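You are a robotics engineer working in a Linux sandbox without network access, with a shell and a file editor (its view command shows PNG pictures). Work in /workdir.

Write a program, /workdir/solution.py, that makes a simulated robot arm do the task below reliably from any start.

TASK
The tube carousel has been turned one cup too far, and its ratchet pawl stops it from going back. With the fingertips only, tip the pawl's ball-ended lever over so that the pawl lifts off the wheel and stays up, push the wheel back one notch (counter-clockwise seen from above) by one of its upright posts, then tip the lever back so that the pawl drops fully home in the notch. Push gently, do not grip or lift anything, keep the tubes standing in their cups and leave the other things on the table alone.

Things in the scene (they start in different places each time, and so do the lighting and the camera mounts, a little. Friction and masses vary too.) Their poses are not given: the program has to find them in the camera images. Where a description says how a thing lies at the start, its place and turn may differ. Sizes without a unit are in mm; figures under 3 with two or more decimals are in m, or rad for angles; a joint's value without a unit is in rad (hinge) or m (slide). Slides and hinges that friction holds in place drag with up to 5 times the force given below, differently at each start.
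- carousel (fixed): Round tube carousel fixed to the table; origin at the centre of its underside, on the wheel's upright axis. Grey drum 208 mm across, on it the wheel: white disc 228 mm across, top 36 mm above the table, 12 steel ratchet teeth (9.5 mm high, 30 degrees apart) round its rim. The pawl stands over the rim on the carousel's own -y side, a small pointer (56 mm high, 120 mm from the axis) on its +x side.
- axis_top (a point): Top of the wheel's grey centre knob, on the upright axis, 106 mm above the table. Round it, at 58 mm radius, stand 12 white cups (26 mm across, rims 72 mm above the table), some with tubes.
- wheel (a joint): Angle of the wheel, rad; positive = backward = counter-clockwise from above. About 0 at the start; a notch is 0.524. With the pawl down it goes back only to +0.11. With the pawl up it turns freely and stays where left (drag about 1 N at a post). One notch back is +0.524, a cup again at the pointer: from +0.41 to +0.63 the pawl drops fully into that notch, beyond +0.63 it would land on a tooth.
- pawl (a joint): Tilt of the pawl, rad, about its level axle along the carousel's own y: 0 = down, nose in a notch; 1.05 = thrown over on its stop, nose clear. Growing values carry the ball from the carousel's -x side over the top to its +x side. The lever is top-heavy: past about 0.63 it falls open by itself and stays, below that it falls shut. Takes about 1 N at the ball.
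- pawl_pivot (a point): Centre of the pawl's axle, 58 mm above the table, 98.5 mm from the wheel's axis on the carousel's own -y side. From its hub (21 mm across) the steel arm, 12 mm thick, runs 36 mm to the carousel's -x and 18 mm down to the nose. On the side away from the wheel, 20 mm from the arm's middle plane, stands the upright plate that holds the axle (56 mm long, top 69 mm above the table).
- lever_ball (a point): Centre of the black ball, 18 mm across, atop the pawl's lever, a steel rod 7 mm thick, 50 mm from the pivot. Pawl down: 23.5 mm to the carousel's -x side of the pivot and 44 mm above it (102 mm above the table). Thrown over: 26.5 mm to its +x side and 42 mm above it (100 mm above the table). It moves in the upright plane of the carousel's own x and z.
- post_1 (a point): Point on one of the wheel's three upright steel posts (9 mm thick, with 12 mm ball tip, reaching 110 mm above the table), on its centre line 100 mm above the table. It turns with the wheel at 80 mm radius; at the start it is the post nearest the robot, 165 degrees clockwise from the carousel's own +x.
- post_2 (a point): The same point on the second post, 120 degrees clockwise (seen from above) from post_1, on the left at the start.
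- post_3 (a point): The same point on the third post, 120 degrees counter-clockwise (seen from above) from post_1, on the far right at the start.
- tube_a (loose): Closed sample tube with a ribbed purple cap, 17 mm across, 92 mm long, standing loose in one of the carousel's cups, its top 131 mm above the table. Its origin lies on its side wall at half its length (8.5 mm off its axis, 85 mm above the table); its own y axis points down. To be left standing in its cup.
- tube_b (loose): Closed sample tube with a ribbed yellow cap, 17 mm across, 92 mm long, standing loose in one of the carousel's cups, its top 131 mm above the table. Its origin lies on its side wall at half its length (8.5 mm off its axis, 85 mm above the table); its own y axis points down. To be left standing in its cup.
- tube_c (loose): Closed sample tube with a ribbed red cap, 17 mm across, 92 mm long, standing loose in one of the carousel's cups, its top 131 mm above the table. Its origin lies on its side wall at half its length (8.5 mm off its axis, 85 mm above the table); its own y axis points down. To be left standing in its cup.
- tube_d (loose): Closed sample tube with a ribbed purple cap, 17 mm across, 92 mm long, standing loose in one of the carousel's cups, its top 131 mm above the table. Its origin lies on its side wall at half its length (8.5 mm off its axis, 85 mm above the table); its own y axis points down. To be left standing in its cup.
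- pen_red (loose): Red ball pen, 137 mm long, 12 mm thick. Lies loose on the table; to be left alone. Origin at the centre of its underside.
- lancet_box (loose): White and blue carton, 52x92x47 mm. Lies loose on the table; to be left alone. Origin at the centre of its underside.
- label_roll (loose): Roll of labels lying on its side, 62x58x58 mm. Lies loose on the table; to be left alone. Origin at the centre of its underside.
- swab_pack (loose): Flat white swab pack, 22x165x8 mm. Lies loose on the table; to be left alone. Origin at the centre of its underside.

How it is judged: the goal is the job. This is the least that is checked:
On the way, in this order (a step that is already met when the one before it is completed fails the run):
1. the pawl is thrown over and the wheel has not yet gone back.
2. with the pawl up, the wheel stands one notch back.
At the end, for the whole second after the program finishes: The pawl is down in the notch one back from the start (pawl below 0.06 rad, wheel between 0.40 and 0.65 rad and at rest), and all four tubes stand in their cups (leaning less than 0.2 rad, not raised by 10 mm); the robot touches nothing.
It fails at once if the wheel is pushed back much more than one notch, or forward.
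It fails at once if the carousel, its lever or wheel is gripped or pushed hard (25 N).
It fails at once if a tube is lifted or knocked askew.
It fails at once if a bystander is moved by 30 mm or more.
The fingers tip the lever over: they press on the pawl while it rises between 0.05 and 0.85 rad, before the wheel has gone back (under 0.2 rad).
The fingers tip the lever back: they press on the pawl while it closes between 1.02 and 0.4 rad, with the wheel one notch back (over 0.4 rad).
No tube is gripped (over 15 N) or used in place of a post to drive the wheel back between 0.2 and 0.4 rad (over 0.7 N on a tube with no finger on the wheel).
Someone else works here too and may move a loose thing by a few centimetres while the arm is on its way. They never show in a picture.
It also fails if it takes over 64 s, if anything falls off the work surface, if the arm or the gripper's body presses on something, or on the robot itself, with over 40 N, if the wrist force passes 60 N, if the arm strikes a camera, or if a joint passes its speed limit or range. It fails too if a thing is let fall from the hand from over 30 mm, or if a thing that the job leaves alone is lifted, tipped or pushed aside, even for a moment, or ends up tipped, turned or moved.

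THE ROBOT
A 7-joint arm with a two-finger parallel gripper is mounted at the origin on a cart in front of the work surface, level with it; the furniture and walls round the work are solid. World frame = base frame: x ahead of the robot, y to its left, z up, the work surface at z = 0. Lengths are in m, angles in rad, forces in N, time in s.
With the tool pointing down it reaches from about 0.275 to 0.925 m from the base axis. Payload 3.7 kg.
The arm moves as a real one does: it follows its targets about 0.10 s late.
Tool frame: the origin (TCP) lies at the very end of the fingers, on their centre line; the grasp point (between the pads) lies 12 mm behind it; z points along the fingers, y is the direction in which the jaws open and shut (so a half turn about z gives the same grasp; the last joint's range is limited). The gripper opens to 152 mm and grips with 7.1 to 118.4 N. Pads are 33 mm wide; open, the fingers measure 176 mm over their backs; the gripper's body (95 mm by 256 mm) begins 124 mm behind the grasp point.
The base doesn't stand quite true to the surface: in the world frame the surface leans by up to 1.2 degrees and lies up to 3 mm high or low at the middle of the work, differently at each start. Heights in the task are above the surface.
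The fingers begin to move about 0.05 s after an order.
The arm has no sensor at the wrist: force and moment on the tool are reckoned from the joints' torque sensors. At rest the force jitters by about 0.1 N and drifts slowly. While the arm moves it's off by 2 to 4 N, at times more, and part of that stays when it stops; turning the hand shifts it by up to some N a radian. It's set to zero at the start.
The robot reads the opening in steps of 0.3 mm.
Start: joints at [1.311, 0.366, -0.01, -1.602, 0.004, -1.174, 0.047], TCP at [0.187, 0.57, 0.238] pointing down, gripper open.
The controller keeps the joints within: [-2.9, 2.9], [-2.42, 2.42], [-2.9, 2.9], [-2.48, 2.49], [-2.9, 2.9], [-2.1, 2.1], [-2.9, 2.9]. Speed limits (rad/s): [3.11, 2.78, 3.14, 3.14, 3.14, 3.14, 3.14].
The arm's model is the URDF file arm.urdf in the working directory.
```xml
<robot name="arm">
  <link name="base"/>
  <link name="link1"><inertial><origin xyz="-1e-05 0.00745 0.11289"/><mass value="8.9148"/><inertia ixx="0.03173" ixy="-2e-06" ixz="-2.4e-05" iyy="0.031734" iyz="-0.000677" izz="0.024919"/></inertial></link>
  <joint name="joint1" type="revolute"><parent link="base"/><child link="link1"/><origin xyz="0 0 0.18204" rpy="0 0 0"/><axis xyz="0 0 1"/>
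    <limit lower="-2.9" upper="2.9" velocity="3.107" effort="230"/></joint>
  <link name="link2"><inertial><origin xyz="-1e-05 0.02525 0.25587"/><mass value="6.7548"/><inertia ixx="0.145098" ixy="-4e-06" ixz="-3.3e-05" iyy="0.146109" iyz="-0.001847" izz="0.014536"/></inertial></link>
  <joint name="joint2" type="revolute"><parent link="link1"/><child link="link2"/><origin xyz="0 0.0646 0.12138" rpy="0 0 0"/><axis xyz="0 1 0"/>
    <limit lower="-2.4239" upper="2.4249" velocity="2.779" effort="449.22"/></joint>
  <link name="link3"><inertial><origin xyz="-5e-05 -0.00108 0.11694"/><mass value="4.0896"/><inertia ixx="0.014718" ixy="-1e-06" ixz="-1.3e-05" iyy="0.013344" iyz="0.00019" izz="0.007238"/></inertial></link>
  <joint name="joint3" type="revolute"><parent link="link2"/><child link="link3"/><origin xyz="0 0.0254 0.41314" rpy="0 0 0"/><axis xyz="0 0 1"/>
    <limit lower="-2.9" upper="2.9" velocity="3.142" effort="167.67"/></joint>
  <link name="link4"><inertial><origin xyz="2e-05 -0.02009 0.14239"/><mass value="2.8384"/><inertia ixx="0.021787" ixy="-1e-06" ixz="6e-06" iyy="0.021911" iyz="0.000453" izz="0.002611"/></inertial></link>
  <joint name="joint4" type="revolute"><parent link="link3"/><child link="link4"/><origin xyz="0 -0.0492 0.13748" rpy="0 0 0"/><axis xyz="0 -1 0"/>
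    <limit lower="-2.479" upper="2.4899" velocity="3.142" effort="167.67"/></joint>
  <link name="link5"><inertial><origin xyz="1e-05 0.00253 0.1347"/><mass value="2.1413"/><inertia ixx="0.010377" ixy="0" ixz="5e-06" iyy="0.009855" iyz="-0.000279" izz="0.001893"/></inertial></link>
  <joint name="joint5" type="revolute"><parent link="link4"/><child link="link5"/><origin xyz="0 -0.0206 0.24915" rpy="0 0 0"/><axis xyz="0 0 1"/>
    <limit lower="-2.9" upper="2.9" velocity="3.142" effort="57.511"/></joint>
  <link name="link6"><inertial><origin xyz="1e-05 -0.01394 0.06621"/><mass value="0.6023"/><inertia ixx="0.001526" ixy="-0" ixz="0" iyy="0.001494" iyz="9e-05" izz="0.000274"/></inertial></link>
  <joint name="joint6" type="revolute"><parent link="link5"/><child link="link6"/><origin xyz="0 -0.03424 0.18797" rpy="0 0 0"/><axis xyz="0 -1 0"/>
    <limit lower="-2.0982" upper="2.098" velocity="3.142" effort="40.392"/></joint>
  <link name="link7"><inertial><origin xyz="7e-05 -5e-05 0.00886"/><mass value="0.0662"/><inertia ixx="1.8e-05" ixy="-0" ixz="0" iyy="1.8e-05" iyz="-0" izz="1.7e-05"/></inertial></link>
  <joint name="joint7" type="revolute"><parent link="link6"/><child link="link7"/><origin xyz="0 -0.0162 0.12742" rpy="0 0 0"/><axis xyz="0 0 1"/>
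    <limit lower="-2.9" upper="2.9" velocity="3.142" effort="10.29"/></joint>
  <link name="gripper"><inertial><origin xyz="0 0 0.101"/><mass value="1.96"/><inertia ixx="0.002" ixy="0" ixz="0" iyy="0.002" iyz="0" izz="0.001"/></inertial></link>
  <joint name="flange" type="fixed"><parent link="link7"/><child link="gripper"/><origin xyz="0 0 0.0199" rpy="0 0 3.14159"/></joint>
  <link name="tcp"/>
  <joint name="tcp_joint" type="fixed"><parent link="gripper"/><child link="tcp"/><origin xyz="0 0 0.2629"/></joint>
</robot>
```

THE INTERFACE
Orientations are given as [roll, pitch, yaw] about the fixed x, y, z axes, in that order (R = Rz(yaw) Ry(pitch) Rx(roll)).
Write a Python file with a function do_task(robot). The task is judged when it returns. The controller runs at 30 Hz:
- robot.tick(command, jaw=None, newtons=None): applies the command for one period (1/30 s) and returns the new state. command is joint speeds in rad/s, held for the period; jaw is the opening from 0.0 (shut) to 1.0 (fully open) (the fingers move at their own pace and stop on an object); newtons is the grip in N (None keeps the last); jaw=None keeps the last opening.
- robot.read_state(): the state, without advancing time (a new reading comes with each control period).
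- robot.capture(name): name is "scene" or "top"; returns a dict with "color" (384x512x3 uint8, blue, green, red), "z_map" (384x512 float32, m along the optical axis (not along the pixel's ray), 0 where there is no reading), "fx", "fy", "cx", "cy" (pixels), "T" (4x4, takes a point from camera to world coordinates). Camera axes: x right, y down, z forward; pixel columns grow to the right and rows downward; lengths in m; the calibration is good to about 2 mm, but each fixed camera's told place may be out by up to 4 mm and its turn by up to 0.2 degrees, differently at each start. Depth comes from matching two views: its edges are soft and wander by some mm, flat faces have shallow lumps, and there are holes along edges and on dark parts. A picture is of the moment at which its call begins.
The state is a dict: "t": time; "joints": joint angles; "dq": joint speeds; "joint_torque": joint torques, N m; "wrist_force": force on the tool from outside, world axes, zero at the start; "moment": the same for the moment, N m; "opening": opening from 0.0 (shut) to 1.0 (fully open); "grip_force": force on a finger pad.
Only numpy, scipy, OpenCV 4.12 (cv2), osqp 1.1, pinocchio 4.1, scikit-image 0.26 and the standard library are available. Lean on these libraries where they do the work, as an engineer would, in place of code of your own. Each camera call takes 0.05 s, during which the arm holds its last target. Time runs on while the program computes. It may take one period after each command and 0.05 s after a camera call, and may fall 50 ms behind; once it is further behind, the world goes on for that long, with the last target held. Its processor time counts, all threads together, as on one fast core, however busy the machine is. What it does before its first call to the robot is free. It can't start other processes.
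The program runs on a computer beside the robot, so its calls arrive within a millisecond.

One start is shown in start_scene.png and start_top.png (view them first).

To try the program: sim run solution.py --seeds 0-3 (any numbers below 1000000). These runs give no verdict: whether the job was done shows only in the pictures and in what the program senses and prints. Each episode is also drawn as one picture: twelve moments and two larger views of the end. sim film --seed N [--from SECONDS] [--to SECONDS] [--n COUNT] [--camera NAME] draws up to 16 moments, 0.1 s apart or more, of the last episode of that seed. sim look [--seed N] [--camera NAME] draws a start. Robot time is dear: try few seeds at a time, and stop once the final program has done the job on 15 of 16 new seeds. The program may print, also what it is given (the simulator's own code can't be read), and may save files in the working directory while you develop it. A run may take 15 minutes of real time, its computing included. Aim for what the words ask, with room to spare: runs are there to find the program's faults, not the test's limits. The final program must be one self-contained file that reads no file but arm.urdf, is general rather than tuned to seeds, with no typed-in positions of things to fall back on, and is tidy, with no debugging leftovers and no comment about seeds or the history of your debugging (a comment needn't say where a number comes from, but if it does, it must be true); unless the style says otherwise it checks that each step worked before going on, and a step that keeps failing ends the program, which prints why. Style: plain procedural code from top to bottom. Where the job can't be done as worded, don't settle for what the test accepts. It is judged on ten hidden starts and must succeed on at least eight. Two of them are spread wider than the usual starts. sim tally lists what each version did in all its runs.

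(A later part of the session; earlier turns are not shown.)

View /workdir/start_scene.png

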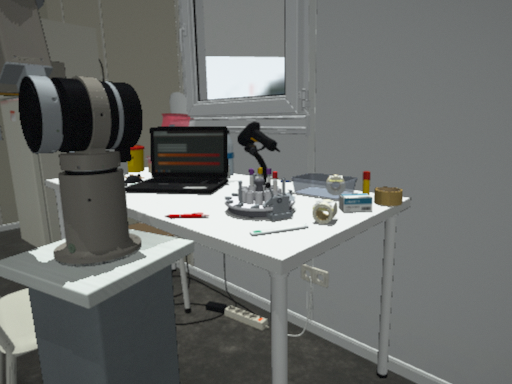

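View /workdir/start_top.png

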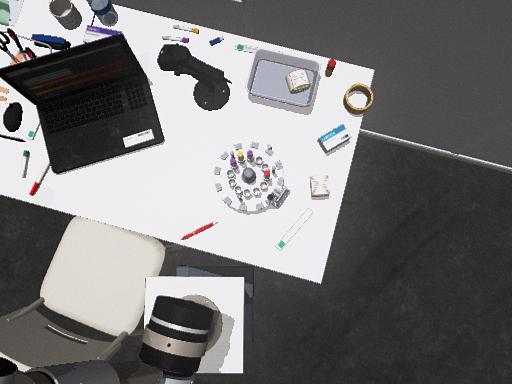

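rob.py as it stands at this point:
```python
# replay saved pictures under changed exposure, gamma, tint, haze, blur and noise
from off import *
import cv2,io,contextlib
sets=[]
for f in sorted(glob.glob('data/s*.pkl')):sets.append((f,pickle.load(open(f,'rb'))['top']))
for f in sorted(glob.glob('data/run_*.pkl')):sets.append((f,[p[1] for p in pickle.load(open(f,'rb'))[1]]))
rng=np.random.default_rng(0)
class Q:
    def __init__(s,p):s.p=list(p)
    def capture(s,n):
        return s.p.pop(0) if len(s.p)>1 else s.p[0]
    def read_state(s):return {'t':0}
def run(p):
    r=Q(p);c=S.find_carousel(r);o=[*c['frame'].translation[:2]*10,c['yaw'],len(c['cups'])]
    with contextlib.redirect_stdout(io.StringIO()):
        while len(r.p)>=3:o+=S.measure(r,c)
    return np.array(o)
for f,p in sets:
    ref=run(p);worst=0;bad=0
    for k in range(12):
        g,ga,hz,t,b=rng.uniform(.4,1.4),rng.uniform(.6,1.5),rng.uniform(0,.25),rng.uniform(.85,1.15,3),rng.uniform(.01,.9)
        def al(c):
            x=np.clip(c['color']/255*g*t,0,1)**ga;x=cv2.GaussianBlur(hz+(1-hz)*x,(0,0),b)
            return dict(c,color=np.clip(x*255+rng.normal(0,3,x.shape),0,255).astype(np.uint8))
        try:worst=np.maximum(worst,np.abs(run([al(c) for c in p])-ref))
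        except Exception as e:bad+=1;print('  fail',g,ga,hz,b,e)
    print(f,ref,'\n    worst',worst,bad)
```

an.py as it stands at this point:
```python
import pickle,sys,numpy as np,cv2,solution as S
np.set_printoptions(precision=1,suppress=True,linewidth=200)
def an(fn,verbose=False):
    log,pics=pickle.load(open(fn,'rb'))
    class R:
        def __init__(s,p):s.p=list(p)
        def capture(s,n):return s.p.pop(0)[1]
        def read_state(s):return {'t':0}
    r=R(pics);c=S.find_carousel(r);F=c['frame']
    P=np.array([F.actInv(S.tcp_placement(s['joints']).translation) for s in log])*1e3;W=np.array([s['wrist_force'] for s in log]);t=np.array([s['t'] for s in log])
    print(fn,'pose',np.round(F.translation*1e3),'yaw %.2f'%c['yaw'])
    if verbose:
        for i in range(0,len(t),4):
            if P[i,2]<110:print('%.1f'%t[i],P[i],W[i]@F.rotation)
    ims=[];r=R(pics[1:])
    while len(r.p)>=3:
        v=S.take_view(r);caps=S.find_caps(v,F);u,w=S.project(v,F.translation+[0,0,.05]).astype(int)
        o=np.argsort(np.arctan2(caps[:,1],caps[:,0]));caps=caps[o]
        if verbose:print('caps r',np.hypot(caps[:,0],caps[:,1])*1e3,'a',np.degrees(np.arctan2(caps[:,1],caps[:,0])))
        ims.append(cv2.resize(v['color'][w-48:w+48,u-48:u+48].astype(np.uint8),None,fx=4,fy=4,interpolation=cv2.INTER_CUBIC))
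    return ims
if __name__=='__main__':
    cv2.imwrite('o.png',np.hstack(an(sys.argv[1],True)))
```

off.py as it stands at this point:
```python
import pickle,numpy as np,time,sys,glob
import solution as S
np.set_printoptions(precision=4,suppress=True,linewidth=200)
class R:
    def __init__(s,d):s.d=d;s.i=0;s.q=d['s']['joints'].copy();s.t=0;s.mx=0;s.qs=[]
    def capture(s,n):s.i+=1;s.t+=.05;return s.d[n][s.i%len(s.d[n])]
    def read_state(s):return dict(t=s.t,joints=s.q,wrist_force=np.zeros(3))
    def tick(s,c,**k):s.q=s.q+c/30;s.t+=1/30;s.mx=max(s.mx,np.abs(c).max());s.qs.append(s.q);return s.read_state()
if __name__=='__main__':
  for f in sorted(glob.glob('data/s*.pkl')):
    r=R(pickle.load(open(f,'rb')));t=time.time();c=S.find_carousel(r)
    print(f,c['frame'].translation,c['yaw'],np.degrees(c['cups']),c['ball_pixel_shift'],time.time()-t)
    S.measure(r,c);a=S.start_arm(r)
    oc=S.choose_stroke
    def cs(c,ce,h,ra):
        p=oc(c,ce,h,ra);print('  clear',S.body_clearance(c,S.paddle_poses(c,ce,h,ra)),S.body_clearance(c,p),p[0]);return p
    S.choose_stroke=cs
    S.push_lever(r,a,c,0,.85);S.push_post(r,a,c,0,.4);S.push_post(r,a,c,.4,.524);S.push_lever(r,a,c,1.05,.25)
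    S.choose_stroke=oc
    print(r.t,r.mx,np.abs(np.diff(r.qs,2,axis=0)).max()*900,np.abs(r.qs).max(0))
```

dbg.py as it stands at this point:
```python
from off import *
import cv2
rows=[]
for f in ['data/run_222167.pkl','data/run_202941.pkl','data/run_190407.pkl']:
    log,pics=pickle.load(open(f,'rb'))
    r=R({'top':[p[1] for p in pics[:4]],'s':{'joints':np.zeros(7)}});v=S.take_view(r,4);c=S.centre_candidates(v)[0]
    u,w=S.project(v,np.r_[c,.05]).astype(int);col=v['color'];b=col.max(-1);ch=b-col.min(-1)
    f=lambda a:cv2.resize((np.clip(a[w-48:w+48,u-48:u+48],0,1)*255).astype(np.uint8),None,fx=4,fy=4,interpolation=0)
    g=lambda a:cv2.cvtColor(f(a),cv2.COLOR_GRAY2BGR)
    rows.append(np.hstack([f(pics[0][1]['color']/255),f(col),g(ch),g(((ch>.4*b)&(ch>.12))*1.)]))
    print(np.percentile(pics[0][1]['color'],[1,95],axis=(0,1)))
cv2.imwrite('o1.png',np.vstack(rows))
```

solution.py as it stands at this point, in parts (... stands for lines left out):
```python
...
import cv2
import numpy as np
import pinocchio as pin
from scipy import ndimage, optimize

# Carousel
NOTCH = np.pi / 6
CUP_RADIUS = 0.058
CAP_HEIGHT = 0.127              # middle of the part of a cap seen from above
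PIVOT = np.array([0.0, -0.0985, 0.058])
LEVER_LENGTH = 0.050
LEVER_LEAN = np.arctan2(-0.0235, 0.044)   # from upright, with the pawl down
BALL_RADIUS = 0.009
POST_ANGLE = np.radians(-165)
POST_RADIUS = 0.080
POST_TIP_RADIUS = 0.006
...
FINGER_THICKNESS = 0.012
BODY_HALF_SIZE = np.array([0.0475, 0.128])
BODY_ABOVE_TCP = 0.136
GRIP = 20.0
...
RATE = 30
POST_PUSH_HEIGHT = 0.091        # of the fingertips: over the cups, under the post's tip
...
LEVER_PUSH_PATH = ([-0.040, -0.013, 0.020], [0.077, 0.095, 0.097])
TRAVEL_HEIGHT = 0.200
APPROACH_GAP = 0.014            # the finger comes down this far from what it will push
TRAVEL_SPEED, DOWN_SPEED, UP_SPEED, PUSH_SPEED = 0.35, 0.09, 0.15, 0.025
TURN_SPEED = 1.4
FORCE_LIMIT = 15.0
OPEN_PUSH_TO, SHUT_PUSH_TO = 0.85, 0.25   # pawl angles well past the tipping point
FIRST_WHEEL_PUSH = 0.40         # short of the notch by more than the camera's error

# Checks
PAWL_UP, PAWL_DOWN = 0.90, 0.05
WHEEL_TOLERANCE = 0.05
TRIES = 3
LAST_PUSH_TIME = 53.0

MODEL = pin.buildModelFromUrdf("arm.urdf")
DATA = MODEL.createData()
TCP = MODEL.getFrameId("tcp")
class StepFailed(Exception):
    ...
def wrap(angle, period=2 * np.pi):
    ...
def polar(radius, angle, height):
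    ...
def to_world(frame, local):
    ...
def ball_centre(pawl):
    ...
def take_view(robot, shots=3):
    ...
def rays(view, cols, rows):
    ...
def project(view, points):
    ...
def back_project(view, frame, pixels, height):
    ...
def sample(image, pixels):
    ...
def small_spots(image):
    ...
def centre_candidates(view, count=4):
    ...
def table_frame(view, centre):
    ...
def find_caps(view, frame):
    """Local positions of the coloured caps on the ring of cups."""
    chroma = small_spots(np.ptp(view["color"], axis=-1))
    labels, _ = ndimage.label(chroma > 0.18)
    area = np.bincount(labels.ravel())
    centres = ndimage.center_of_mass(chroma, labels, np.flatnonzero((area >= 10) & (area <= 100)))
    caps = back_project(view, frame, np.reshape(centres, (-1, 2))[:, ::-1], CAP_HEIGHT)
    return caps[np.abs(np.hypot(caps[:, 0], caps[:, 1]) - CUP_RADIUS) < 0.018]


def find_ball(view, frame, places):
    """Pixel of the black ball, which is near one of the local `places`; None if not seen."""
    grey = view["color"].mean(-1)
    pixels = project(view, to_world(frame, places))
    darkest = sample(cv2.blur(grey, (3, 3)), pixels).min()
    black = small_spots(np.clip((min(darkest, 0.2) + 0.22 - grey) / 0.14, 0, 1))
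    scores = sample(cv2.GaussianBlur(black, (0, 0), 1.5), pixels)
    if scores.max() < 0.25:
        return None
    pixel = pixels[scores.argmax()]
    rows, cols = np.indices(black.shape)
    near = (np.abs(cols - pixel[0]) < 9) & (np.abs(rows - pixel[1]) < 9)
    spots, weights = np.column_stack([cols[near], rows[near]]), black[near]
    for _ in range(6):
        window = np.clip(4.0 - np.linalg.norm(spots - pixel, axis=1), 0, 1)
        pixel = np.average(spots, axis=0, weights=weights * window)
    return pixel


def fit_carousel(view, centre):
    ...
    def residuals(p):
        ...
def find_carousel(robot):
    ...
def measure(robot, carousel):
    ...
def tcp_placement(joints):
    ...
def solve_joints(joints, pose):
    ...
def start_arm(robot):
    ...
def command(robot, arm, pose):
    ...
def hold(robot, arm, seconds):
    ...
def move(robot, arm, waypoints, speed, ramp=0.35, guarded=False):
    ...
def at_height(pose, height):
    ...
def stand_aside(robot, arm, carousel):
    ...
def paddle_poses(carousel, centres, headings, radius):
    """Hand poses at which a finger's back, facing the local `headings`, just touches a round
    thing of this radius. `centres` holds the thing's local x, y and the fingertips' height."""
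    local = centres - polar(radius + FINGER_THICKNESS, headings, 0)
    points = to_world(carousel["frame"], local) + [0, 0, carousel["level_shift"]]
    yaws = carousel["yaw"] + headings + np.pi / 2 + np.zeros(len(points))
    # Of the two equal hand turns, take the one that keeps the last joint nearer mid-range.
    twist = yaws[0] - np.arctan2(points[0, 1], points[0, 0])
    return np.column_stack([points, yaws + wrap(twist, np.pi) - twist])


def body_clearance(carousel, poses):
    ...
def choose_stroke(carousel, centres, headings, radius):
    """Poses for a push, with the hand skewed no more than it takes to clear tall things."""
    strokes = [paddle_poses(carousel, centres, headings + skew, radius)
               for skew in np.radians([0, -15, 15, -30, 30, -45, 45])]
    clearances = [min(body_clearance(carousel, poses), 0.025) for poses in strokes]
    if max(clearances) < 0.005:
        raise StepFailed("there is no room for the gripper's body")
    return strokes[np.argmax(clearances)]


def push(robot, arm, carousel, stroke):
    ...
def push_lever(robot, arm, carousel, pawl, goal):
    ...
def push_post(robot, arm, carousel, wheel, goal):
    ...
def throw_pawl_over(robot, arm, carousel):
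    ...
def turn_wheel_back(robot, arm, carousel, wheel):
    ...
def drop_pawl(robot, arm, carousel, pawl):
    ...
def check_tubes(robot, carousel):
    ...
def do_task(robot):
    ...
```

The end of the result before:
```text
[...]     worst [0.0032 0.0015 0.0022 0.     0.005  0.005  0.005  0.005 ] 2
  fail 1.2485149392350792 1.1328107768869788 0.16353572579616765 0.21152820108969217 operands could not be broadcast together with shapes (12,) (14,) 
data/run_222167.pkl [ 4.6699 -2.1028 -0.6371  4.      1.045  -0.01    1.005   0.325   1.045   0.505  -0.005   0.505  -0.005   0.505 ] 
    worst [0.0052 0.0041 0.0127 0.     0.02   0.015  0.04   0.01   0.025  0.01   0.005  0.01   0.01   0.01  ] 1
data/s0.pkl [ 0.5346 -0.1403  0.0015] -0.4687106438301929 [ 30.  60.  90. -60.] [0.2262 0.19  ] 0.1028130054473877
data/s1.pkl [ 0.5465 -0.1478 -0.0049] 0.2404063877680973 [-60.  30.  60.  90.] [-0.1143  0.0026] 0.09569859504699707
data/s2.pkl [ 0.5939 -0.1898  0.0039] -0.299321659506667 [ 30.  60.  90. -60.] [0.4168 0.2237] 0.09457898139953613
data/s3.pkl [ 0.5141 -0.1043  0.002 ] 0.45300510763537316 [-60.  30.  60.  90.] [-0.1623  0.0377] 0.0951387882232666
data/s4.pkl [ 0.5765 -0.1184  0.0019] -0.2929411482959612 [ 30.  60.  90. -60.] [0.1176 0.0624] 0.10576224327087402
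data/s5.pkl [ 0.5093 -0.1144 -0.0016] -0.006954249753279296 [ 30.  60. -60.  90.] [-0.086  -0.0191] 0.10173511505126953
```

```bash
cd /workdir; python3 - <<'E'
s=open('solution.py').read()
a=s.index('    labels, _ = ndimage.label(');b=s.index('def find_ball')
s=s[:a]+'''    labels, _ = ndimage.label(chroma > 0.2)
    area = np.bincount(labels.ravel())
    strength = np.bincount(labels.ravel(), weights=chroma.ravel())
    spots = [label for label in np.argsort(-strength) if 10 <= area[label] <= 100]
    centres = np.reshape(ndimage.center_of_mass(chroma, labels, spots), (-1, 2))
    caps = back_project(view, frame, centres[:, ::-1], CAP_HEIGHT)
    return caps[np.abs(np.hypot(caps[:, 0], caps[:, 1]) - CUP_RADIUS) < 0.018][:TUBES]


'''+s[b:]
s=s.replace("CUP_RADIUS = 0.058\n","TUBES = 4\nCUP_RADIUS = 0.058\n").replace("Local positions of the coloured caps on the ring of cups.","Local positions of the caps: the most strongly coloured spots on the ring of cups.")
open('solution.py','w').write(s)
E
python3 rob.py | grep -E "fail|worst"; rm -f pics/*; cat solution.py tail.py > dev.py; sim run dev.py --seeds 100,102; python3 an.py data/run_222167.pkl | awk '$1<8.5 || $1>31'
```

```text
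    worst [0.003  0.0036 0.0051 0.    ] 0
    worst [0.0032 0.0037 0.0026 0.    ] 0
    worst [0.0031 0.0037 0.0039 0.    ] 0
    worst [0.0031 0.0021 0.0036 0.    ] 0
    worst [0.0041 0.0009 0.0032 0.    ] 0
    worst [0.0057 0.0038 0.0069 0.    ] 0
    worst [0.006  0.0028 0.0064 0.     0.03   0.005  0.025  0.01   0.03   0.01   0.01   0.01   0.01   0.01  ] 0
    worst [0.0037 0.0028 0.0092 0.     0.02   0.01   0.015  0.01   0.01   0.01   0.005  0.01   0.005  0.01  ] 0
  fail 1.1988925725685915 1.3717474280728243 0.05542110609719664 0.17328630482298876 the carousel, with its tubes in and its pawl down, was not found
    worst [0.0029 0.0012 0.0021 0.     0.005  0.005  0.005  0.005 ] 1
    worst [0.004  0.0029 0.0138 0.     0.02   0.015  0.04   0.01   0.025  0.015  0.005  0.015  0.01   0.01  ] 0
seed 100: ran (41.33 s, 0.71 s of it while the program computed)
  peaks (forces smoothed over 0.04 s; joint_speed as a share of its limit): {'wrist_N': 5.38, 'joint_speed': 0.7}
  printed:
     11.8 s: pawl 1.025, wheel 0.010
     21.0 s: pawl 1.010, wheel 0.435
     29.1 s: pawl 1.025, wheel 0.515
     39.8 s: pawl 0.000, wheel 0.515
    done: the wheel is one notch back, the pawl is home and the tubes stand
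    data/run_202941.pkl
seed 102: ran (41.01 s, 0.66 s of it while the program computed)
  peaks (forces smoothed over 0.04 s; joint_speed as a share of its limit): {'wrist_N': 7.04, 'joint_speed': 0.46}
  printed:
     11.7 s: pawl 1.045, wheel -0.005
     21.0 s: pawl 1.005, wheel 0.335
     29.3 s: pawl 1.040, wheel 0.515
     39.5 s: pawl -0.005, wheel 0.515
    done: the wheel is one notch back, the pawl is home and the tubes stand
    data/run_222167.pkl
seed 100 drawn, picture: /workdir/pics/film_14_100.png
seed 102 drawn, picture: /workdir/pics/film_14_102.png
2 run
data/run_222167.pkl pose [ 467. -210.    4.] yaw -0.64
4.8 [-57.9 -98.7 101.5] [-0.   1.3  0.2]
4.9 [-57.8 -98.9  89.5] [0.1 0.7 1. ]
5.0 [-58.2 -99.1  79.6] [-0.8  0.7 -0.9]
5.2 [-58.2 -99.2  76.5] [-0.2  1.1 -0.9]
5.3 [-58.  -99.2  76.5] [-0.1  1.3 -0.8]
5.4 [-58.  -98.8  76.5] [0.1 1.2 0.1]
5.6 [-58.1 -98.6  76.5] [-0.1  1.   0.2]
5.7 [-58.1 -98.8  76.9] [-0.2  1.4  0.6]
5.8 [-53.7 -98.9  80. ] [-1.2  1.5  0.5]
6.0 [-49.5 -98.8  82.9] [-0.3  0.1 -1.3]
6.1 [-46.2 -98.6  85.5] [-1.   1.4 -2.1]
6.2 [-43.8 -98.6  87. ] [-1.2  1.   0.7]
6.4 [-41.3 -98.6  88.4] [-1.3 -0.1  2. ]
6.5 [-38.  -98.6  90.2] [-0.2  1.   0.3]
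6.6 [-35.  -98.5  91.9] [-0.3  0.2 -0.6]
6.8 [-32.2 -98.5  93.5] [-1.1 -0.7 -0.6]
6.9 [-29.  -98.5  93.8] [-0.8  0.2 -0.3]
7.0 [-25.8 -98.5  93.8] [-1.3  0.6 -0.5]
7.2 [-22.5 -98.5  94. ] [-1.2  1.6  1.2]
7.3 [-19.2 -98.6  94.3] [0.  2.5 1.9]
7.4 [-15.9 -98.6  94.5] [-0.2  1.7 -0.2]
7.6 [-12.6 -98.6  94.7] [-0.1 -0.1  0.8]
7.7 [ -9.3 -98.6  94.9] [-0.3  0.5 -0.5]
7.8 [ -6.1 -98.3  95.1] [-0.6  0.4  0.5]
8.0 [ -3.5 -98.2  95.2] [ 0.4  1.2 -0.2]
8.1 [ -2.8 -98.3  95.2] [ 0.4  1.9 -0.7]
8.2 [ -2.8 -98.3  95.2] [ 0.1  2.  -0.7]
8.4 [ -2.8 -98.3  95.2] [ 0.2  2.1 -0.6]
32.5 [ 61.6 -98.4 105.7] [-0.7 -1.1 -0.4]
32.7 [ 61.7 -98.5  93.8] [0.4 1.8 0. ]
32.8 [ 61.6 -98.6  82.3] [0.4 0.9 0.5]
32.9 [ 61.2 -98.7  75.5] [-0.7  2.3 -0.5]
33.1 [ 61.5 -98.7  74.9] [-0.8  0.6  0.1]
33.2 [ 61.6 -98.7  74.9] [-0.6  0.6 -0.1]
33.3 [ 61.6 -98.7  74.9] [-0.6  0.5 -0.1]
33.5 [ 59.  -98.9  73.8] [-1.5  0.2  0.6]
33.6 [ 56.1 -99.1  74.8] [-0.4 -0.6 -0.3]
33.7 [ 54.7 -99.7  78.9] [ 0.2 -0.9 -1.1]
33.9 [ 52.9 -99.8  82. ] [-0.1  1.8 -0.7]
34.0 [  49.9 -100.    84.1] [ 0.8 -0.2  0.9]
34.1 [  46.5 -100.2   86. ] [ 0.7 -0.2  0.3]
34.3 [  43.6 -100.4   87.9] [ 1.4 -0.1 -1.1]
34.4 [  40.9 -100.5   89.8] [1.8 2.2 0.3]
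34.5 [  37.9 -100.1   91.6] [1.3 1.2 0. ]
34.7 [ 34.5 -99.4  93. ] [0.6 1.6 0.2]
34.8 [ 30.9 -99.   93.8] [ 0.7  0.4 -0.6]
34.9 [ 26.3 -98.9  93.9] [0.1 1.  1. ]
35.1 [ 22.3 -98.9  94. ] [-0.6  2.7 -1.4]
35.2 [ 20.2 -98.8  94.2] [0.  0.7 0.1]
35.3 [ 17.4 -98.8  94.4] [ 0.9 -0.8  0. ]
35.5 [ 14.4 -98.8  94.7] [ 0.  -0.4  0.1]
35.6 [ 11.4 -98.8  94.9] [-0.1  1.6  0.4]
35.7 [  9.7 -98.7  95.1] [-0.3  1.8  1.5]
35.9 [  9.7 -98.7  95.1] [-0.   1.7  1.1]
36.0 [  9.7 -98.7  95.1] [-0.3  1.7  1.1]
36.1 [  9.7 -98.7  95.1] [-0.3  1.7  1.1]
36.3 [  9.8 -98.1  95.1] [-0.2  2.   0.8]
36.4 [ 11.7 -97.8  95.9] [ 0.1  0.6 -0. ]
36.5 [ 14.  -98.   96.5] [-0.6  0.6  0.8]
36.7 [ 13.5 -98.1  97.7] [-0.1 -0.1 -1. ]
36.8 [ 11.3 -98.  107.9] [-0.4  1.2 -0.9]
caps r [57.5 58.2 58.6 58.1] a [-60.4  29.9  59.5  89.4]
caps r [57.6 58.2 58.6 57.9] a [-60.5  29.9  59.5  89.4]
caps r [57.3 58.4 58.6 58.2] a [-40.6  48.9  79.1 108.9]
caps r [57.4 58.6 58.3 58.3] a [-30.   59.6  88.7 119.3]
caps r [57.4 58.6 58.3 58.3] a [-30.   59.6  88.7 119.3]
caps r [57.4 58.6 58.3 58.3] a [-30.   59.6  88.7 119.3]
```

```bash
cd /workdir; cat > dbg.py <<'E'
from off import *
import cv2,pinocchio as pin
rng=np.random.default_rng(1)
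p=[x[1] for x in pickle.load(open('data/run_202941.pkl','rb'))[1]][:4]
for k in range(25):
    t=rng.uniform(.85,1.15,3)
    def al(c):
        x=np.clip(c['color']/255*1.2*t,0,1)**1.37;return dict(c,color=np.clip(x*255+rng.normal(0,3,x.shape),0,255).astype(np.uint8))
    r=R({'top':[al(c) for c in p],'s':{'joints':np.zeros(7)}});v=S.take_view(r,4);c=S.centre_candidates(v)[0]
    if S.fit_carousel(v,c) is None:
        T=S.table_frame(v,c);print(t,S.find_caps(v,T),S.find_ball(v,T,S.polar(.1013,np.linspace(0,6.28,400),.102)))
d=pickle.load(open('data/s3.pkl','rb'));c0=S.find_carousel(R(d))
for x in(.43,.55,.64):
  for y in(-.04,-.14,-.26):
    if np.hypot(x-.75,y+.03)<.17:continue
    for yaw in(-.85,0,.5,.85):
        c=dict(c0,yaw=yaw,frame=pin.SE3(pin.rpy.rpyToMatrix(0,0,yaw),np.array([x,y,0])));r=R(d);a=S.start_arm(r);out=[]
        oc=S.choose_stroke
        def cs(c,ce,h,ra):
            p=oc(c,ce,h,ra);out.append((round(S.body_clearance(c,S.paddle_poses(c,ce,h,ra))*1e3),round(S.body_clearance(c,p)*1e3)));return p
        S.choose_stroke=cs
        try:S.push_lever(r,a,c,0,.85);S.push_post(r,a,c,0,.4);S.push_post(r,a,c,.4,.524);S.push_lever(r,a,c,1.05,.25);e=''
        except S.StepFailed as ex:e=ex
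        S.choose_stroke=oc
        print(x,y,yaw,'t %.1f vmax %.2f'%(r.t,r.mx),np.abs(r.qs).max(0)[[3,6]],out,e)
E
python3 dbg.py
```

```text
[0.9087 1.1164 0.8578] [[ 0.0443  0.0275  0.127 ]
 [-0.0044  0.0586  0.127 ]
 [ 0.0615  0.033   0.127 ]
 [ 0.0689 -0.0185  0.127 ]] [245.8646 165.5798]
[1.147  0.8753 1.1404] [[ 0.0438  0.0275  0.127 ]
 [-0.0045  0.0584  0.127 ]
 [ 0.0234  0.0492  0.127 ]
 [ 0.071  -0.0152  0.127 ]] [245.8727 165.6117]
0.43 -0.04 -0.85 t 36.6 vmax 1.66 [2.4035 1.0187] [(94, 94), (100, 100), (100, 100), (100, 100)] 
0.43 -0.04 0 t 37.9 vmax 2.18 [2.3358 1.6707] [(100, 100), (100, 100), (100, 100), (100, 100)] 
0.43 -0.04 0.5 t 38.6 vmax 2.10 [2.3149 1.6707] [(100, 100), (100, 100), (100, 100), (68, 68)] 
0.43 -0.04 0.85 t 39.5 vmax 2.11 [2.2743 1.7286] [(100, 100), (100, 100), (100, 100), (88, 88)] 
0.43 -0.14 -0.85 t 37.2 vmax 1.60 [2.3371 1.2264] [(100, 100), (100, 100), (100, 100), (100, 100)] 
0.43 -0.14 0 t 38.6 vmax 2.16 [2.2909 1.6707] [(100, 100), (100, 100), (100, 100), (100, 100)] 
0.43 -0.14 0.5 t 39.1 vmax 2.08 [2.2493 1.7193] [(100, 100), (100, 100), (100, 100), (100, 100)] 
0.43 -0.14 0.85 t 39.8 vmax 2.11 [2.1982 1.9441] [(100, 100), (100, 100), (100, 100), (69, 69)] 
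0.43 -0.26 -0.85 t 37.9 vmax 1.53 [2.293  1.4234] [(100, 100), (100, 100), (100, 100), (100, 100)] 
0.43 -0.26 0 t 39.5 vmax 2.07 [2.2523 1.6707] [(100, 100), (100, 100), (100, 100), (100, 100)] 
0.43 -0.26 0.5 t 40.6 vmax 2.09 [2.2071 1.814 ] [(100, 100), (100, 100), (100, 100), (100, 100)] 
0.43 -0.26 0.85 t 39.0 vmax 1.50 [2.1718 1.6707] [(100, 100), (100, 100), (100, 100), (100, 100)] 
0.55 -0.04 -0.85 t 37.3 vmax 1.53 [2.1545 0.9553] [(100, 100), (100, 100), (100, 100), (100, 100)] 
0.55 -0.04 0 t 38.2 vmax 2.15 [2.0811 1.6707] [(63, 63), (100, 100), (100, 100), (0, 31)] 
0.55 -0.04 0.5 t 38.9 vmax 2.05 [2.0695 1.6707] [(25, 28), (99, 99), (89, 89), (0, 32)] 
0.55 -0.04 0.85 t 39.2 vmax 2.17 [2.0676 1.808 ] [(9, 26), (78, 78), (71, 71), (0, 29)] 
0.55 -0.14 -0.85 t 37.9 vmax 1.48 [2.1434 1.1268] [(100, 100), (100, 100), (100, 100), (100, 100)] 
0.55 -0.14 0 t 39.2 vmax 2.16 [2.1128 1.6707] [(100, 100), (100, 100), (100, 100), (92, 92)] 
0.55 -0.14 0.5 t 40.2 vmax 2.07 [2.0674 1.6707] [(64, 64), (100, 100), (100, 100), (2, 33)] 
0.55 -0.14 0.85 t 40.9 vmax 2.13 [2.061  1.8578] [(39, 39), (100, 100), (100, 100), (0, 40)] 
0.55 -0.26 -0.85 t 38.8 vmax 1.40 [2.177  1.3024] [(100, 100), (100, 100), (100, 100), (100, 100)] 
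0.55 -0.26 0 t 40.2 vmax 2.14 [2.1468 1.6707] [(100, 100), (100, 100), (100, 100), (100, 100)] 
0.55 -0.26 0.5 t 40.8 vmax 2.13 [2.1054 1.8183] [(100, 100), (100, 100), (100, 100), (100, 100)] 
0.55 -0.26 0.85 t 41.7 vmax 2.18 [2.0719 2.0404] [(100, 100), (100, 100), (100, 100), (60, 60)] 
0.64 -0.26 -0.85 t 39.8 vmax 1.33 [2.0931 1.2333] [(100, 100), (43, 43), (77, 77), (100, 100)] 
0.64 -0.26 0 t 41.1 vmax 2.02 [2.0718 1.6707] [(100, 100), (100, 100), (100, 100), (69, 69)] 
0.64 -0.26 0.5 t 41.7 vmax 2.12 [2.0545 1.7523] [(98, 98), (100, 100), (100, 100), (57, 57)] 
0.64 -0.26 0.85 t 42.8 vmax 2.01 [2.0545 1.9765] [(100, 100), (100, 100), (100, 100), (72, 72)]
```

```bash
cd /workdir; sed 's/np.radians(\[0, -15, 15, -30, 30, -45, 45\])/np.radians([-45 if radius > 0.007 else -15])/' solution.py > devA.py
python3 - <<'E'
s=open('solution.py').read()
s=s.replace('''points = to_world(carousel["frame"], local) +''','''points = to_world(carousel["frame"], local + [-0.012, -0.005, 0.003]) +''')
open('devB.py','w').write(s)
E
sim run devA.py --seeds 101; sim run devB.py --seeds 103
```

```text
seed 101: ran (40.89 s, 0.07 s of it while the program computed)
  peaks (forces smoothed over 0.04 s; joint_speed as a share of its limit): {'wrist_N': 7.39, 'joint_speed': 0.32}
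  printed:
     11.8 s: pawl 1.035, wheel -0.005
     20.8 s: pawl 1.025, wheel 0.380
     29.1 s: pawl 1.035, wheel 0.535
     39.4 s: pawl 0.005, wheel 0.535
    done: the wheel is one notch back, the pawl is home and the tubes stand
seed 101 drawn, picture: /workdir/pics/film_15_101.png
1 run
seed 103: ran (50.53 s, 0.37 s of it while the program computed)
  peaks (forces smoothed over 0.04 s; joint_speed as a share of its limit): {'wrist_N': 3.93, 'joint_speed': 0.66}
  printed:
     11.7 s: pawl 0.690, wheel 0.010
     20.4 s: pawl 1.030, wheel 0.010
     29.7 s: pawl 1.020, wheel 0.320
     38.4 s: pawl 1.030, wheel 0.515
     49.1 s: pawl 0.000, wheel 0.515
    done: the wheel is one notch back, the pawl is home and the tubes stand
seed 103 drawn, picture: /workdir/pics/film_16_103.png
1 run
```

```bash
cd /workdir; sed -i 's/PAWL_UP, PAWL_DOWN = 0.90, 0.05/PAWL_UP, PAWL_DOWN = 0.93, 0.05/' solution.py; sed -n 1,275p solution.py; sim run solution.py --seeds 2000-2007
```

```text
"""Turn the tube carousel back one notch: pawl up, wheel back, pawl down.

The shut fingers point down and serve as a flat paddle. After every push the hand
moves aside and the top camera measures the pawl (by its black ball) and the wheel
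(by the tubes' coloured caps). Lengths are in m, angles in rad. A hand pose is
[x, y, z, yaw] in the world; "local" points are in the carousel's own frame.
"""
import cv2
import numpy as np
import pinocchio as pin
from scipy import ndimage, optimize

# Carousel
NOTCH = np.pi / 6
TUBES = 4
CUP_RADIUS = 0.058
CAP_HEIGHT = 0.127              # middle of the part of a cap seen from above
PIVOT = np.array([0.0, -0.0985, 0.058])
LEVER_LENGTH = 0.050
LEVER_LEAN = np.arctan2(-0.0235, 0.044)   # from upright, with the pawl down
BALL_RADIUS = 0.009
POST_ANGLE = np.radians(-165)
POST_RADIUS = 0.080
POST_TIP_RADIUS = 0.006

# Hand
FINGER_THICKNESS = 0.012
BODY_HALF_SIZE = np.array([0.0475, 0.128])
BODY_ABOVE_TCP = 0.136
GRIP = 20.0

# Motion
RATE = 30
POST_PUSH_HEIGHT = 0.091        # of the fingertips: over the cups, under the post's tip
# Fingertip height against the ball's distance past the pivot. The ball rises at first, and a
# finger that did not rise with it could jam the lever by friction.
LEVER_PUSH_PATH = ([-0.040, -0.013, 0.020], [0.077, 0.095, 0.097])
TRAVEL_HEIGHT = 0.200
APPROACH_GAP = 0.014            # the finger comes down this far from what it will push
TRAVEL_SPEED, DOWN_SPEED, UP_SPEED, PUSH_SPEED = 0.35, 0.09, 0.15, 0.025
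TURN_SPEED = 1.4
FORCE_LIMIT = 15.0
OPEN_PUSH_TO, SHUT_PUSH_TO = 0.85, 0.25   # pawl angles well past the tipping point
FIRST_WHEEL_PUSH = 0.40         # short of the notch by more than the camera's error

# Checks
PAWL_UP, PAWL_DOWN = 0.93, 0.05
WHEEL_TOLERANCE = 0.05
TRIES = 3
LAST_PUSH_TIME = 53.0

MODEL = pin.buildModelFromUrdf("arm.urdf")
DATA = MODEL.createData()
TCP = MODEL.getFrameId("tcp")


class StepFailed(Exception):
    """A step cannot be done; the message says why."""


# ---------------------------------------------------------------- geometry

def wrap(angle, period=2 * np.pi):
    return (angle + period / 2) % period - period / 2


def polar(radius, angle, height):
    return np.stack(np.broadcast_arrays(radius * np.cos(angle), radius * np.sin(angle), height), -1)


def to_world(frame, local):
    return local @ frame.rotation.T + frame.translation


def ball_centre(pawl):
    lean = LEVER_LEAN + np.asarray(pawl)
    return PIVOT + LEVER_LENGTH * np.stack([np.sin(lean), 0 * lean, np.cos(lean)], -1)


# ---------------------------------------------------------------- camera

def take_view(robot, shots=3):
    """Average a few top pictures, stretch their colours to 0..1 and add a point cloud."""
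    pictures = [robot.capture("top") for _ in range(shots)]
    view = dict(pictures[0])
    color = np.mean([p["color"] for p in pictures], axis=0, dtype=np.float32)
    darkest, lightest = np.percentile(color[::3, ::3], [1, 95], axis=(0, 1))
    view["color"] = np.clip((color - darkest) / (lightest - darkest), 0, 1).astype(np.float32)
    depths = np.array([p["z_map"] for p in pictures])
    depth = depths.sum(0) / np.maximum((depths > 0).sum(0), 1)
    rows, cols = np.nonzero(depth)
    view["cloud"] = view["T"][:3, 3] + rays(view, cols, rows) * depth[rows, cols, None]
    return view


def rays(view, cols, rows):
    x, y = (cols - view["cx"]) / view["fx"], (rows - view["cy"]) / view["fy"]
    return np.stack([x, y, np.ones_like(x)], -1) @ view["T"][:3, :3].T


def project(view, points):
    """Pixel [column, row] of world points."""
    p = (points - view["T"][:3, 3]) @ view["T"][:3, :3]
    return p[..., :2] / p[..., 2:] * [view["fx"], view["fy"]] + [view["cx"], view["cy"]]


def back_project(view, frame, pixels, height):
    """Local points at the given height that are seen at these pixels."""
    eye = frame.actInv(view["T"][:3, 3].copy())
    along = rays(view, pixels[..., 0], pixels[..., 1]) @ frame.rotation
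    return eye + along * (height - eye[2]) / along[..., 2:]


def sample(image, pixels):
    return ndimage.map_coordinates(image, [pixels[..., 1], pixels[..., 0]], order=1, mode="nearest")


def small_spots(image):
    """Keep only the bright spots that are about as small as a cap or the ball."""
    return cv2.morphologyEx(image, cv2.MORPH_TOPHAT, cv2.getStructuringElement(cv2.MORPH_ELLIPSE, (11, 11)))


# ---------------------------------------------------------------- perception

def centre_candidates(view, count=4):
    """Places, best first, where the height map looks like disc, cups and knob."""
    cell, reach, half = 0.004, 1.0, 34
    cloud = view["cloud"]
    cloud = cloud[(np.abs(cloud[:, :2]) < reach).all(1) & (cloud[:, 2] > -0.1)]
    index = ((cloud[:, :2] + reach) / cell).astype(int)
    heights = np.full((round(2 * reach / cell) + 1,) * 2, -1.0)
    np.maximum.at(heights, tuple(index.T), cloud[:, 2])
    heights = np.where(heights > -1, heights, cv2.dilate(heights, np.ones((3, 3))))
    heights = np.clip(heights, -0.02, 0.09).astype(np.float32)

    axis = np.arange(-half, half + 1) * cell
    r = np.hypot(*np.meshgrid(axis, axis))
    template = np.select([r < 0.018, r < 0.043, r < 0.072, r < 0.114], [0.09, 0.042, 0.062, 0.038])
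    misfit = cv2.matchTemplate(heights, template.astype(np.float32), cv2.TM_SQDIFF,
                               mask=(r < half * cell).astype(np.float32))
    places = []
    for _ in range(count):
        i, j = np.unravel_index(misfit.argmin(), misfit.shape)
        places.append((np.array([i, j]) + half + 0.5) * cell - reach)
        misfit[max(i - 10, 0):i + 11, max(j - 10, 0):j + 11] = np.inf
    return places


def table_frame(view, centre):
    """Frame lying on the table at `centre`, from a plane fitted round the carousel."""
    offsets = view["cloud"] - np.append(centre, 0)
    r = np.hypot(offsets[:, 0], offsets[:, 1])
    ring = offsets[(r > 0.135) & (r < 0.35) & (np.abs(offsets[:, 2]) < 0.03)]
    terms = np.column_stack([ring[:, :2], np.ones(len(ring))])
    on_table = np.abs(ring[:, 2] - np.median(ring[:, 2])) < 0.012
    for _ in range(5):
        plane = np.linalg.lstsq(terms[on_table], ring[on_table, 2], rcond=None)[0]
        on_table = np.abs(terms @ plane - ring[:, 2]) < 0.007
    return pin.SE3(pin.rpy.rpyToMatrix(plane[1], -plane[0], 0), np.append(centre, plane[2]))


def find_caps(view, frame):
    """Local positions of the caps: the most strongly coloured spots on the ring of cups."""
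    chroma = small_spots(np.ptp(view["color"], axis=-1))
    labels, _ = ndimage.label(chroma > 0.2)
    area = np.bincount(labels.ravel())
    strength = np.bincount(labels.ravel(), weights=chroma.ravel())
    spots = [label for label in np.argsort(-strength) if 10 <= area[label] <= 100]
    centres = np.reshape(ndimage.center_of_mass(chroma, labels, spots), (-1, 2))
    caps = back_project(view, frame, centres[:, ::-1], CAP_HEIGHT)
    return caps[np.abs(np.hypot(caps[:, 0], caps[:, 1]) - CUP_RADIUS) < 0.018][:TUBES]


def find_ball(view, frame, places):
    """Pixel of the black ball, which is near one of the local `places`; None if not seen."""
    grey = view["color"].mean(-1)
    pixels = project(view, to_world(frame, places))
    darkest = sample(cv2.blur(grey, (3, 3)), pixels).min()
    black = small_spots(np.clip((min(darkest, 0.2) + 0.22 - grey) / 0.14, 0, 1))
    scores = sample(cv2.GaussianBlur(black, (0, 0), 1.5), pixels)
    if scores.max() < 0.25:
        return None
    pixel = pixels[scores.argmax()]
    rows, cols = np.indices(black.shape)
    near = (np.abs(cols - pixel[0]) < 9) & (np.abs(rows - pixel[1]) < 9)
    spots, weights = np.column_stack([cols[near], rows[near]]), black[near]
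    for _ in range(6):
        window = np.clip(4.0 - np.linalg.norm(spots - pixel, axis=1), 0, 1)
        pixel = np.average(spots, axis=0, weights=weights * window)
    return pixel


def fit_carousel(view, centre):
    """Fit the carousel's frame to the caps and the ball; None if they don't fit."""
    table = table_frame(view, centre)
    caps = find_caps(view, table)
    down = ball_centre(0.0)
    ball_radius, ball_angle = np.hypot(down[0], down[1]), np.arctan2(down[1], down[0])
    pixel = find_ball(view, table, polar(ball_radius, np.linspace(0, 2 * np.pi, 400), down[2]))
    if pixel is None or len(caps) < 3:
        return None
    ball = back_project(view, table, pixel, down[2])
    yaw = np.arctan2(ball[1], ball[0]) - ball_angle
    cups = np.round((np.arctan2(caps[:, 1], caps[:, 0]) - yaw) / NOTCH) * NOTCH

    def residuals(p):
        x, y, turn, wheel = p
        model = np.vstack([polar(CUP_RADIUS, cups + turn + wheel, 0), polar(ball_radius, ball_angle + turn, 0)])
        return (model[:, :2] + [x, y] - np.vstack([caps, ball])[:, :2]).ravel()

    fit = optimize.least_squares(residuals, [0, 0, yaw, 0], method="lm")
    x, y, yaw, wheel = fit.x
    if np.abs(fit.fun).max() > 0.006 or abs(wheel) > 0.15:
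        return None
    frame = table * pin.SE3(pin.rpy.rpyToMatrix(0, 0, yaw), np.array([x, y, 0]))
    return {
        "frame": frame,
        "yaw": wrap(yaw),
        # The surface is nominally at z = 0, and that is about as sure as the camera's reading.
        "level_shift": -frame.translation[2] / 2,
        "cups": cups,
        "ball_pixel_shift": pixel - project(view, to_world(frame, down)),
        "tall_points": view["cloud"][(view["cloud"][:, 2] > 0.17) & (view["cloud"][:, 2] < 0.6)],
    }


def find_carousel(robot):
    for _ in range(TRIES):
        view = take_view(robot, shots=4)
        for centre in centre_candidates(view):
            carousel = fit_carousel(view, centre)
            if carousel is not None:
                return carousel
    raise StepFailed("the carousel, with its tubes in and its pawl down, was not found")


def measure(robot, carousel):
    """Pawl and wheel angles. The arm must be out of the top camera's way."""
    frame, cups = carousel["frame"], carousel["cups"]
    pawls = np.arange(-0.15, 1.2, 0.005)
    wheels = np.arange(-0.2, 0.9, 0.005)
    for _ in range(TRIES):
        view = take_view(robot)
        pixel = find_ball(view, frame, ball_centre(pawls))
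        caps = find_caps(view, frame)
        if pixel is None or len(caps) < 3:
            continue
        arc = project(view, to_world(frame, ball_centre(pawls))) + carousel["ball_pixel_shift"]
        pawl = pawls[np.linalg.norm(arc - pixel, axis=1).argmin()]
        # Angle from each cap to its nearest filled cup, for every trial angle of the wheel.
        cap_angles = np.arctan2(caps[:, 1], caps[:, 0])
        gaps = np.abs(wrap(cap_angles[:, None] - cups - wheels[:, None, None])).min(-1)
        best = (np.minimum(gaps, 0.15) ** 2).sum(-1).argmin()
        if np.median(gaps[best]) < 0.08:
            print(f"{robot.read_state()['t']:5.1f} s: pawl {pawl:.3f}, wheel {wheels[best]:.3f}")
            return pawl, wheels[best]
    raise StepFailed("the lever's ball or the tubes' caps are not where they should be in the picture")


# ---------------------------------------------------------------- arm

def tcp_placement(joints):
    pin.framesForwardKinematics(MODEL, DATA, joints)
    return DATA.oMf[TCP].copy()


def solve_joints(joints, pose):
    """Joint angles near `joints` for a hand pose. Joint 3 is held, which keeps the elbow up."""
    rotation = pin.rpy.rpyToMatrix(np.pi, 0, pose[3])
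    joints = joints.copy()
    for _ in range(20):
        now = tcp_placement(joints)
        error = np.append(pose[:3] - now.translation, pin.log3(rotation @ now.rotation.T))
        if np.abs(error).max() < 1e-5:
            if (joints > MODEL.lowerPositionLimit + 0.03).all() and (joints < MODEL.upperPositionLimit - 0.03).all():
seed 2000: ran (40.56 s, 0.38 s of it while the program computed)
  peaks (forces smoothed over 0.04 s; joint_speed as a share of its limit): {'wrist_N': 3.46, 'joint_speed': 0.69}
  printed:
     11.4 s: pawl 1.040, wheel 0.000
     20.3 s: pawl 1.020, wheel 0.375
     28.5 s: pawl 1.040, wheel 0.525
     39.1 s: pawl -0.005, wheel 0.525
    done: the wheel is one notch back, the pawl is home and the tubes stand
seed 2001: ran (42.79 s, 0.31 s of it while the program computed)
  peaks (forces smoothed over 0.04 s; joint_speed as a share of its limit): {'wrist_N': 4.96, 'joint_speed': 0.66}
  printed:
     12.1 s: pawl 1.010, wheel -0.005
     21.7 s: pawl 1.010, wheel 0.380
     30.4 s: pawl 1.010, wheel 0.530
     41.3 s: pawl 0.000, wheel 0.530
    done: the wheel is one notch back, the pawl is home and the tubes stand
seed 2002: ran (40.38 s, 0.42 s of it while the program computed)
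  peaks (forces smoothed over 0.04 s; joint_speed as a share of its limit): {'wrist_N': 3.48, 'joint_speed': 0.47}
  printed:
     11.4 s: pawl 1.050, wheel 0.015
     20.6 s: pawl 1.040, wheel 0.340
     28.8 s: pawl 1.050, wheel 0.525
     38.9 s: pawl 0.000, wheel 0.525
    done: the wheel is one notch back, the pawl is home and the tubes stand
seed 2003: ran (41.33 s, 0.35 s of it while the program computed)
  peaks (forces smoothed over 0.04 s; joint_speed as a share of its limit): {'wrist_N': 5.09, 'joint_speed': 0.67}
  printed:
     11.6 s: pawl 1.015, wheel 0.005
     20.9 s: pawl 1.005, wheel 0.355
     29.3 s: pawl 1.015, wheel 0.515
     39.9 s: pawl 0.000, wheel 0.515
    done: the wheel is one notch back, the pawl is home and the tubes stand
seed 2004: ran (41.71 s, 0.36 s of it while the program computed)
  peaks (forces smoothed over 0.04 s; joint_speed as a share of its limit): {'wrist_N': 3.24, 'joint_speed': 0.63}
  printed:
     12.0 s: pawl 1.030, wheel 0.000
     21.2 s: pawl 1.015, wheel 0.375
     29.6 s: pawl 1.025, wheel 0.530
     40.3 s: pawl -0.005, wheel 0.530
    done: the wheel is one notch back, the pawl is home and the tubes stand
seed 2005: ran (41.83 s, 0.28 s of it while the program computed)
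  peaks (forces smoothed over 0.04 s; joint_speed as a share of its limit): {'wrist_N': 3.33, 'joint_speed': 0.66}
  printed:
     11.8 s: pawl 1.005, wheel 0.010
     21.2 s: pawl 1.005, wheel 0.400
     29.6 s: pawl 1.005, wheel 0.535
     40.4 s: pawl 0.000, wheel 0.535
    done: the wheel is one notch back, the pawl is home and the tubes stand
seed 2006: ran (22.02 s, 0.19 s of it while the program computed)
  peaks (forces smoothed over 0.04 s; joint_speed as a share of its limit): {'wrist_N': 5.76, 'joint_speed': 0.65}
  printed:
     11.6 s: pawl 1.145, wheel 0.020
    stopped: the lever's ball or the tubes' caps are not where they should be in the picture
seed 2007: ran (40.97 s, 0.32 s of it while the program computed)
  peaks (forces smoothed over 0.04 s; joint_speed as a share of its limit): {'wrist_N': 3.69, 'joint_speed': 0.67}
  printed:
     11.6 s: pawl 1.020, wheel 0.005
     20.9 s: pawl 1.020, wheel 0.405
     29.3 s: pawl 1.020, wheel 0.530
     39.5 s: pawl 0.005, wheel 0.530
    done: the wheel is one notch back, the pawl is home and the tubes stand
seed 2000 drawn, picture: /workdir/pics/film_24_2000.png
seed 2001 drawn, picture: /workdir/pics/film_24_2001.png
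seed 2002 drawn, picture: /workdir/pics/film_24_2002.png
seed 2003 drawn, picture: /workdir/pics/film_24_2003.png
seed 2004 drawn, picture: /workdir/pics/film_24_2004.png
seed 2005 drawn, picture: /workdir/pics/film_24_2005.png
seed 2006 drawn, picture: /workdir/pics/film_24_2006.png
seed 2007 drawn, picture: /workdir/pics/film_24_2007.png
8 run
```

```bash
cd /workdir; python3 -c "
import cv2
im=cv2.imread('pics/film_24_2006.png');cv2.imwrite('o1.png',cv2.resize(im[700:980,150:450],None,fx=4,fy=4,interpolation=cv2.INTER_CUBIC))"
```

View /workdir/o1.png

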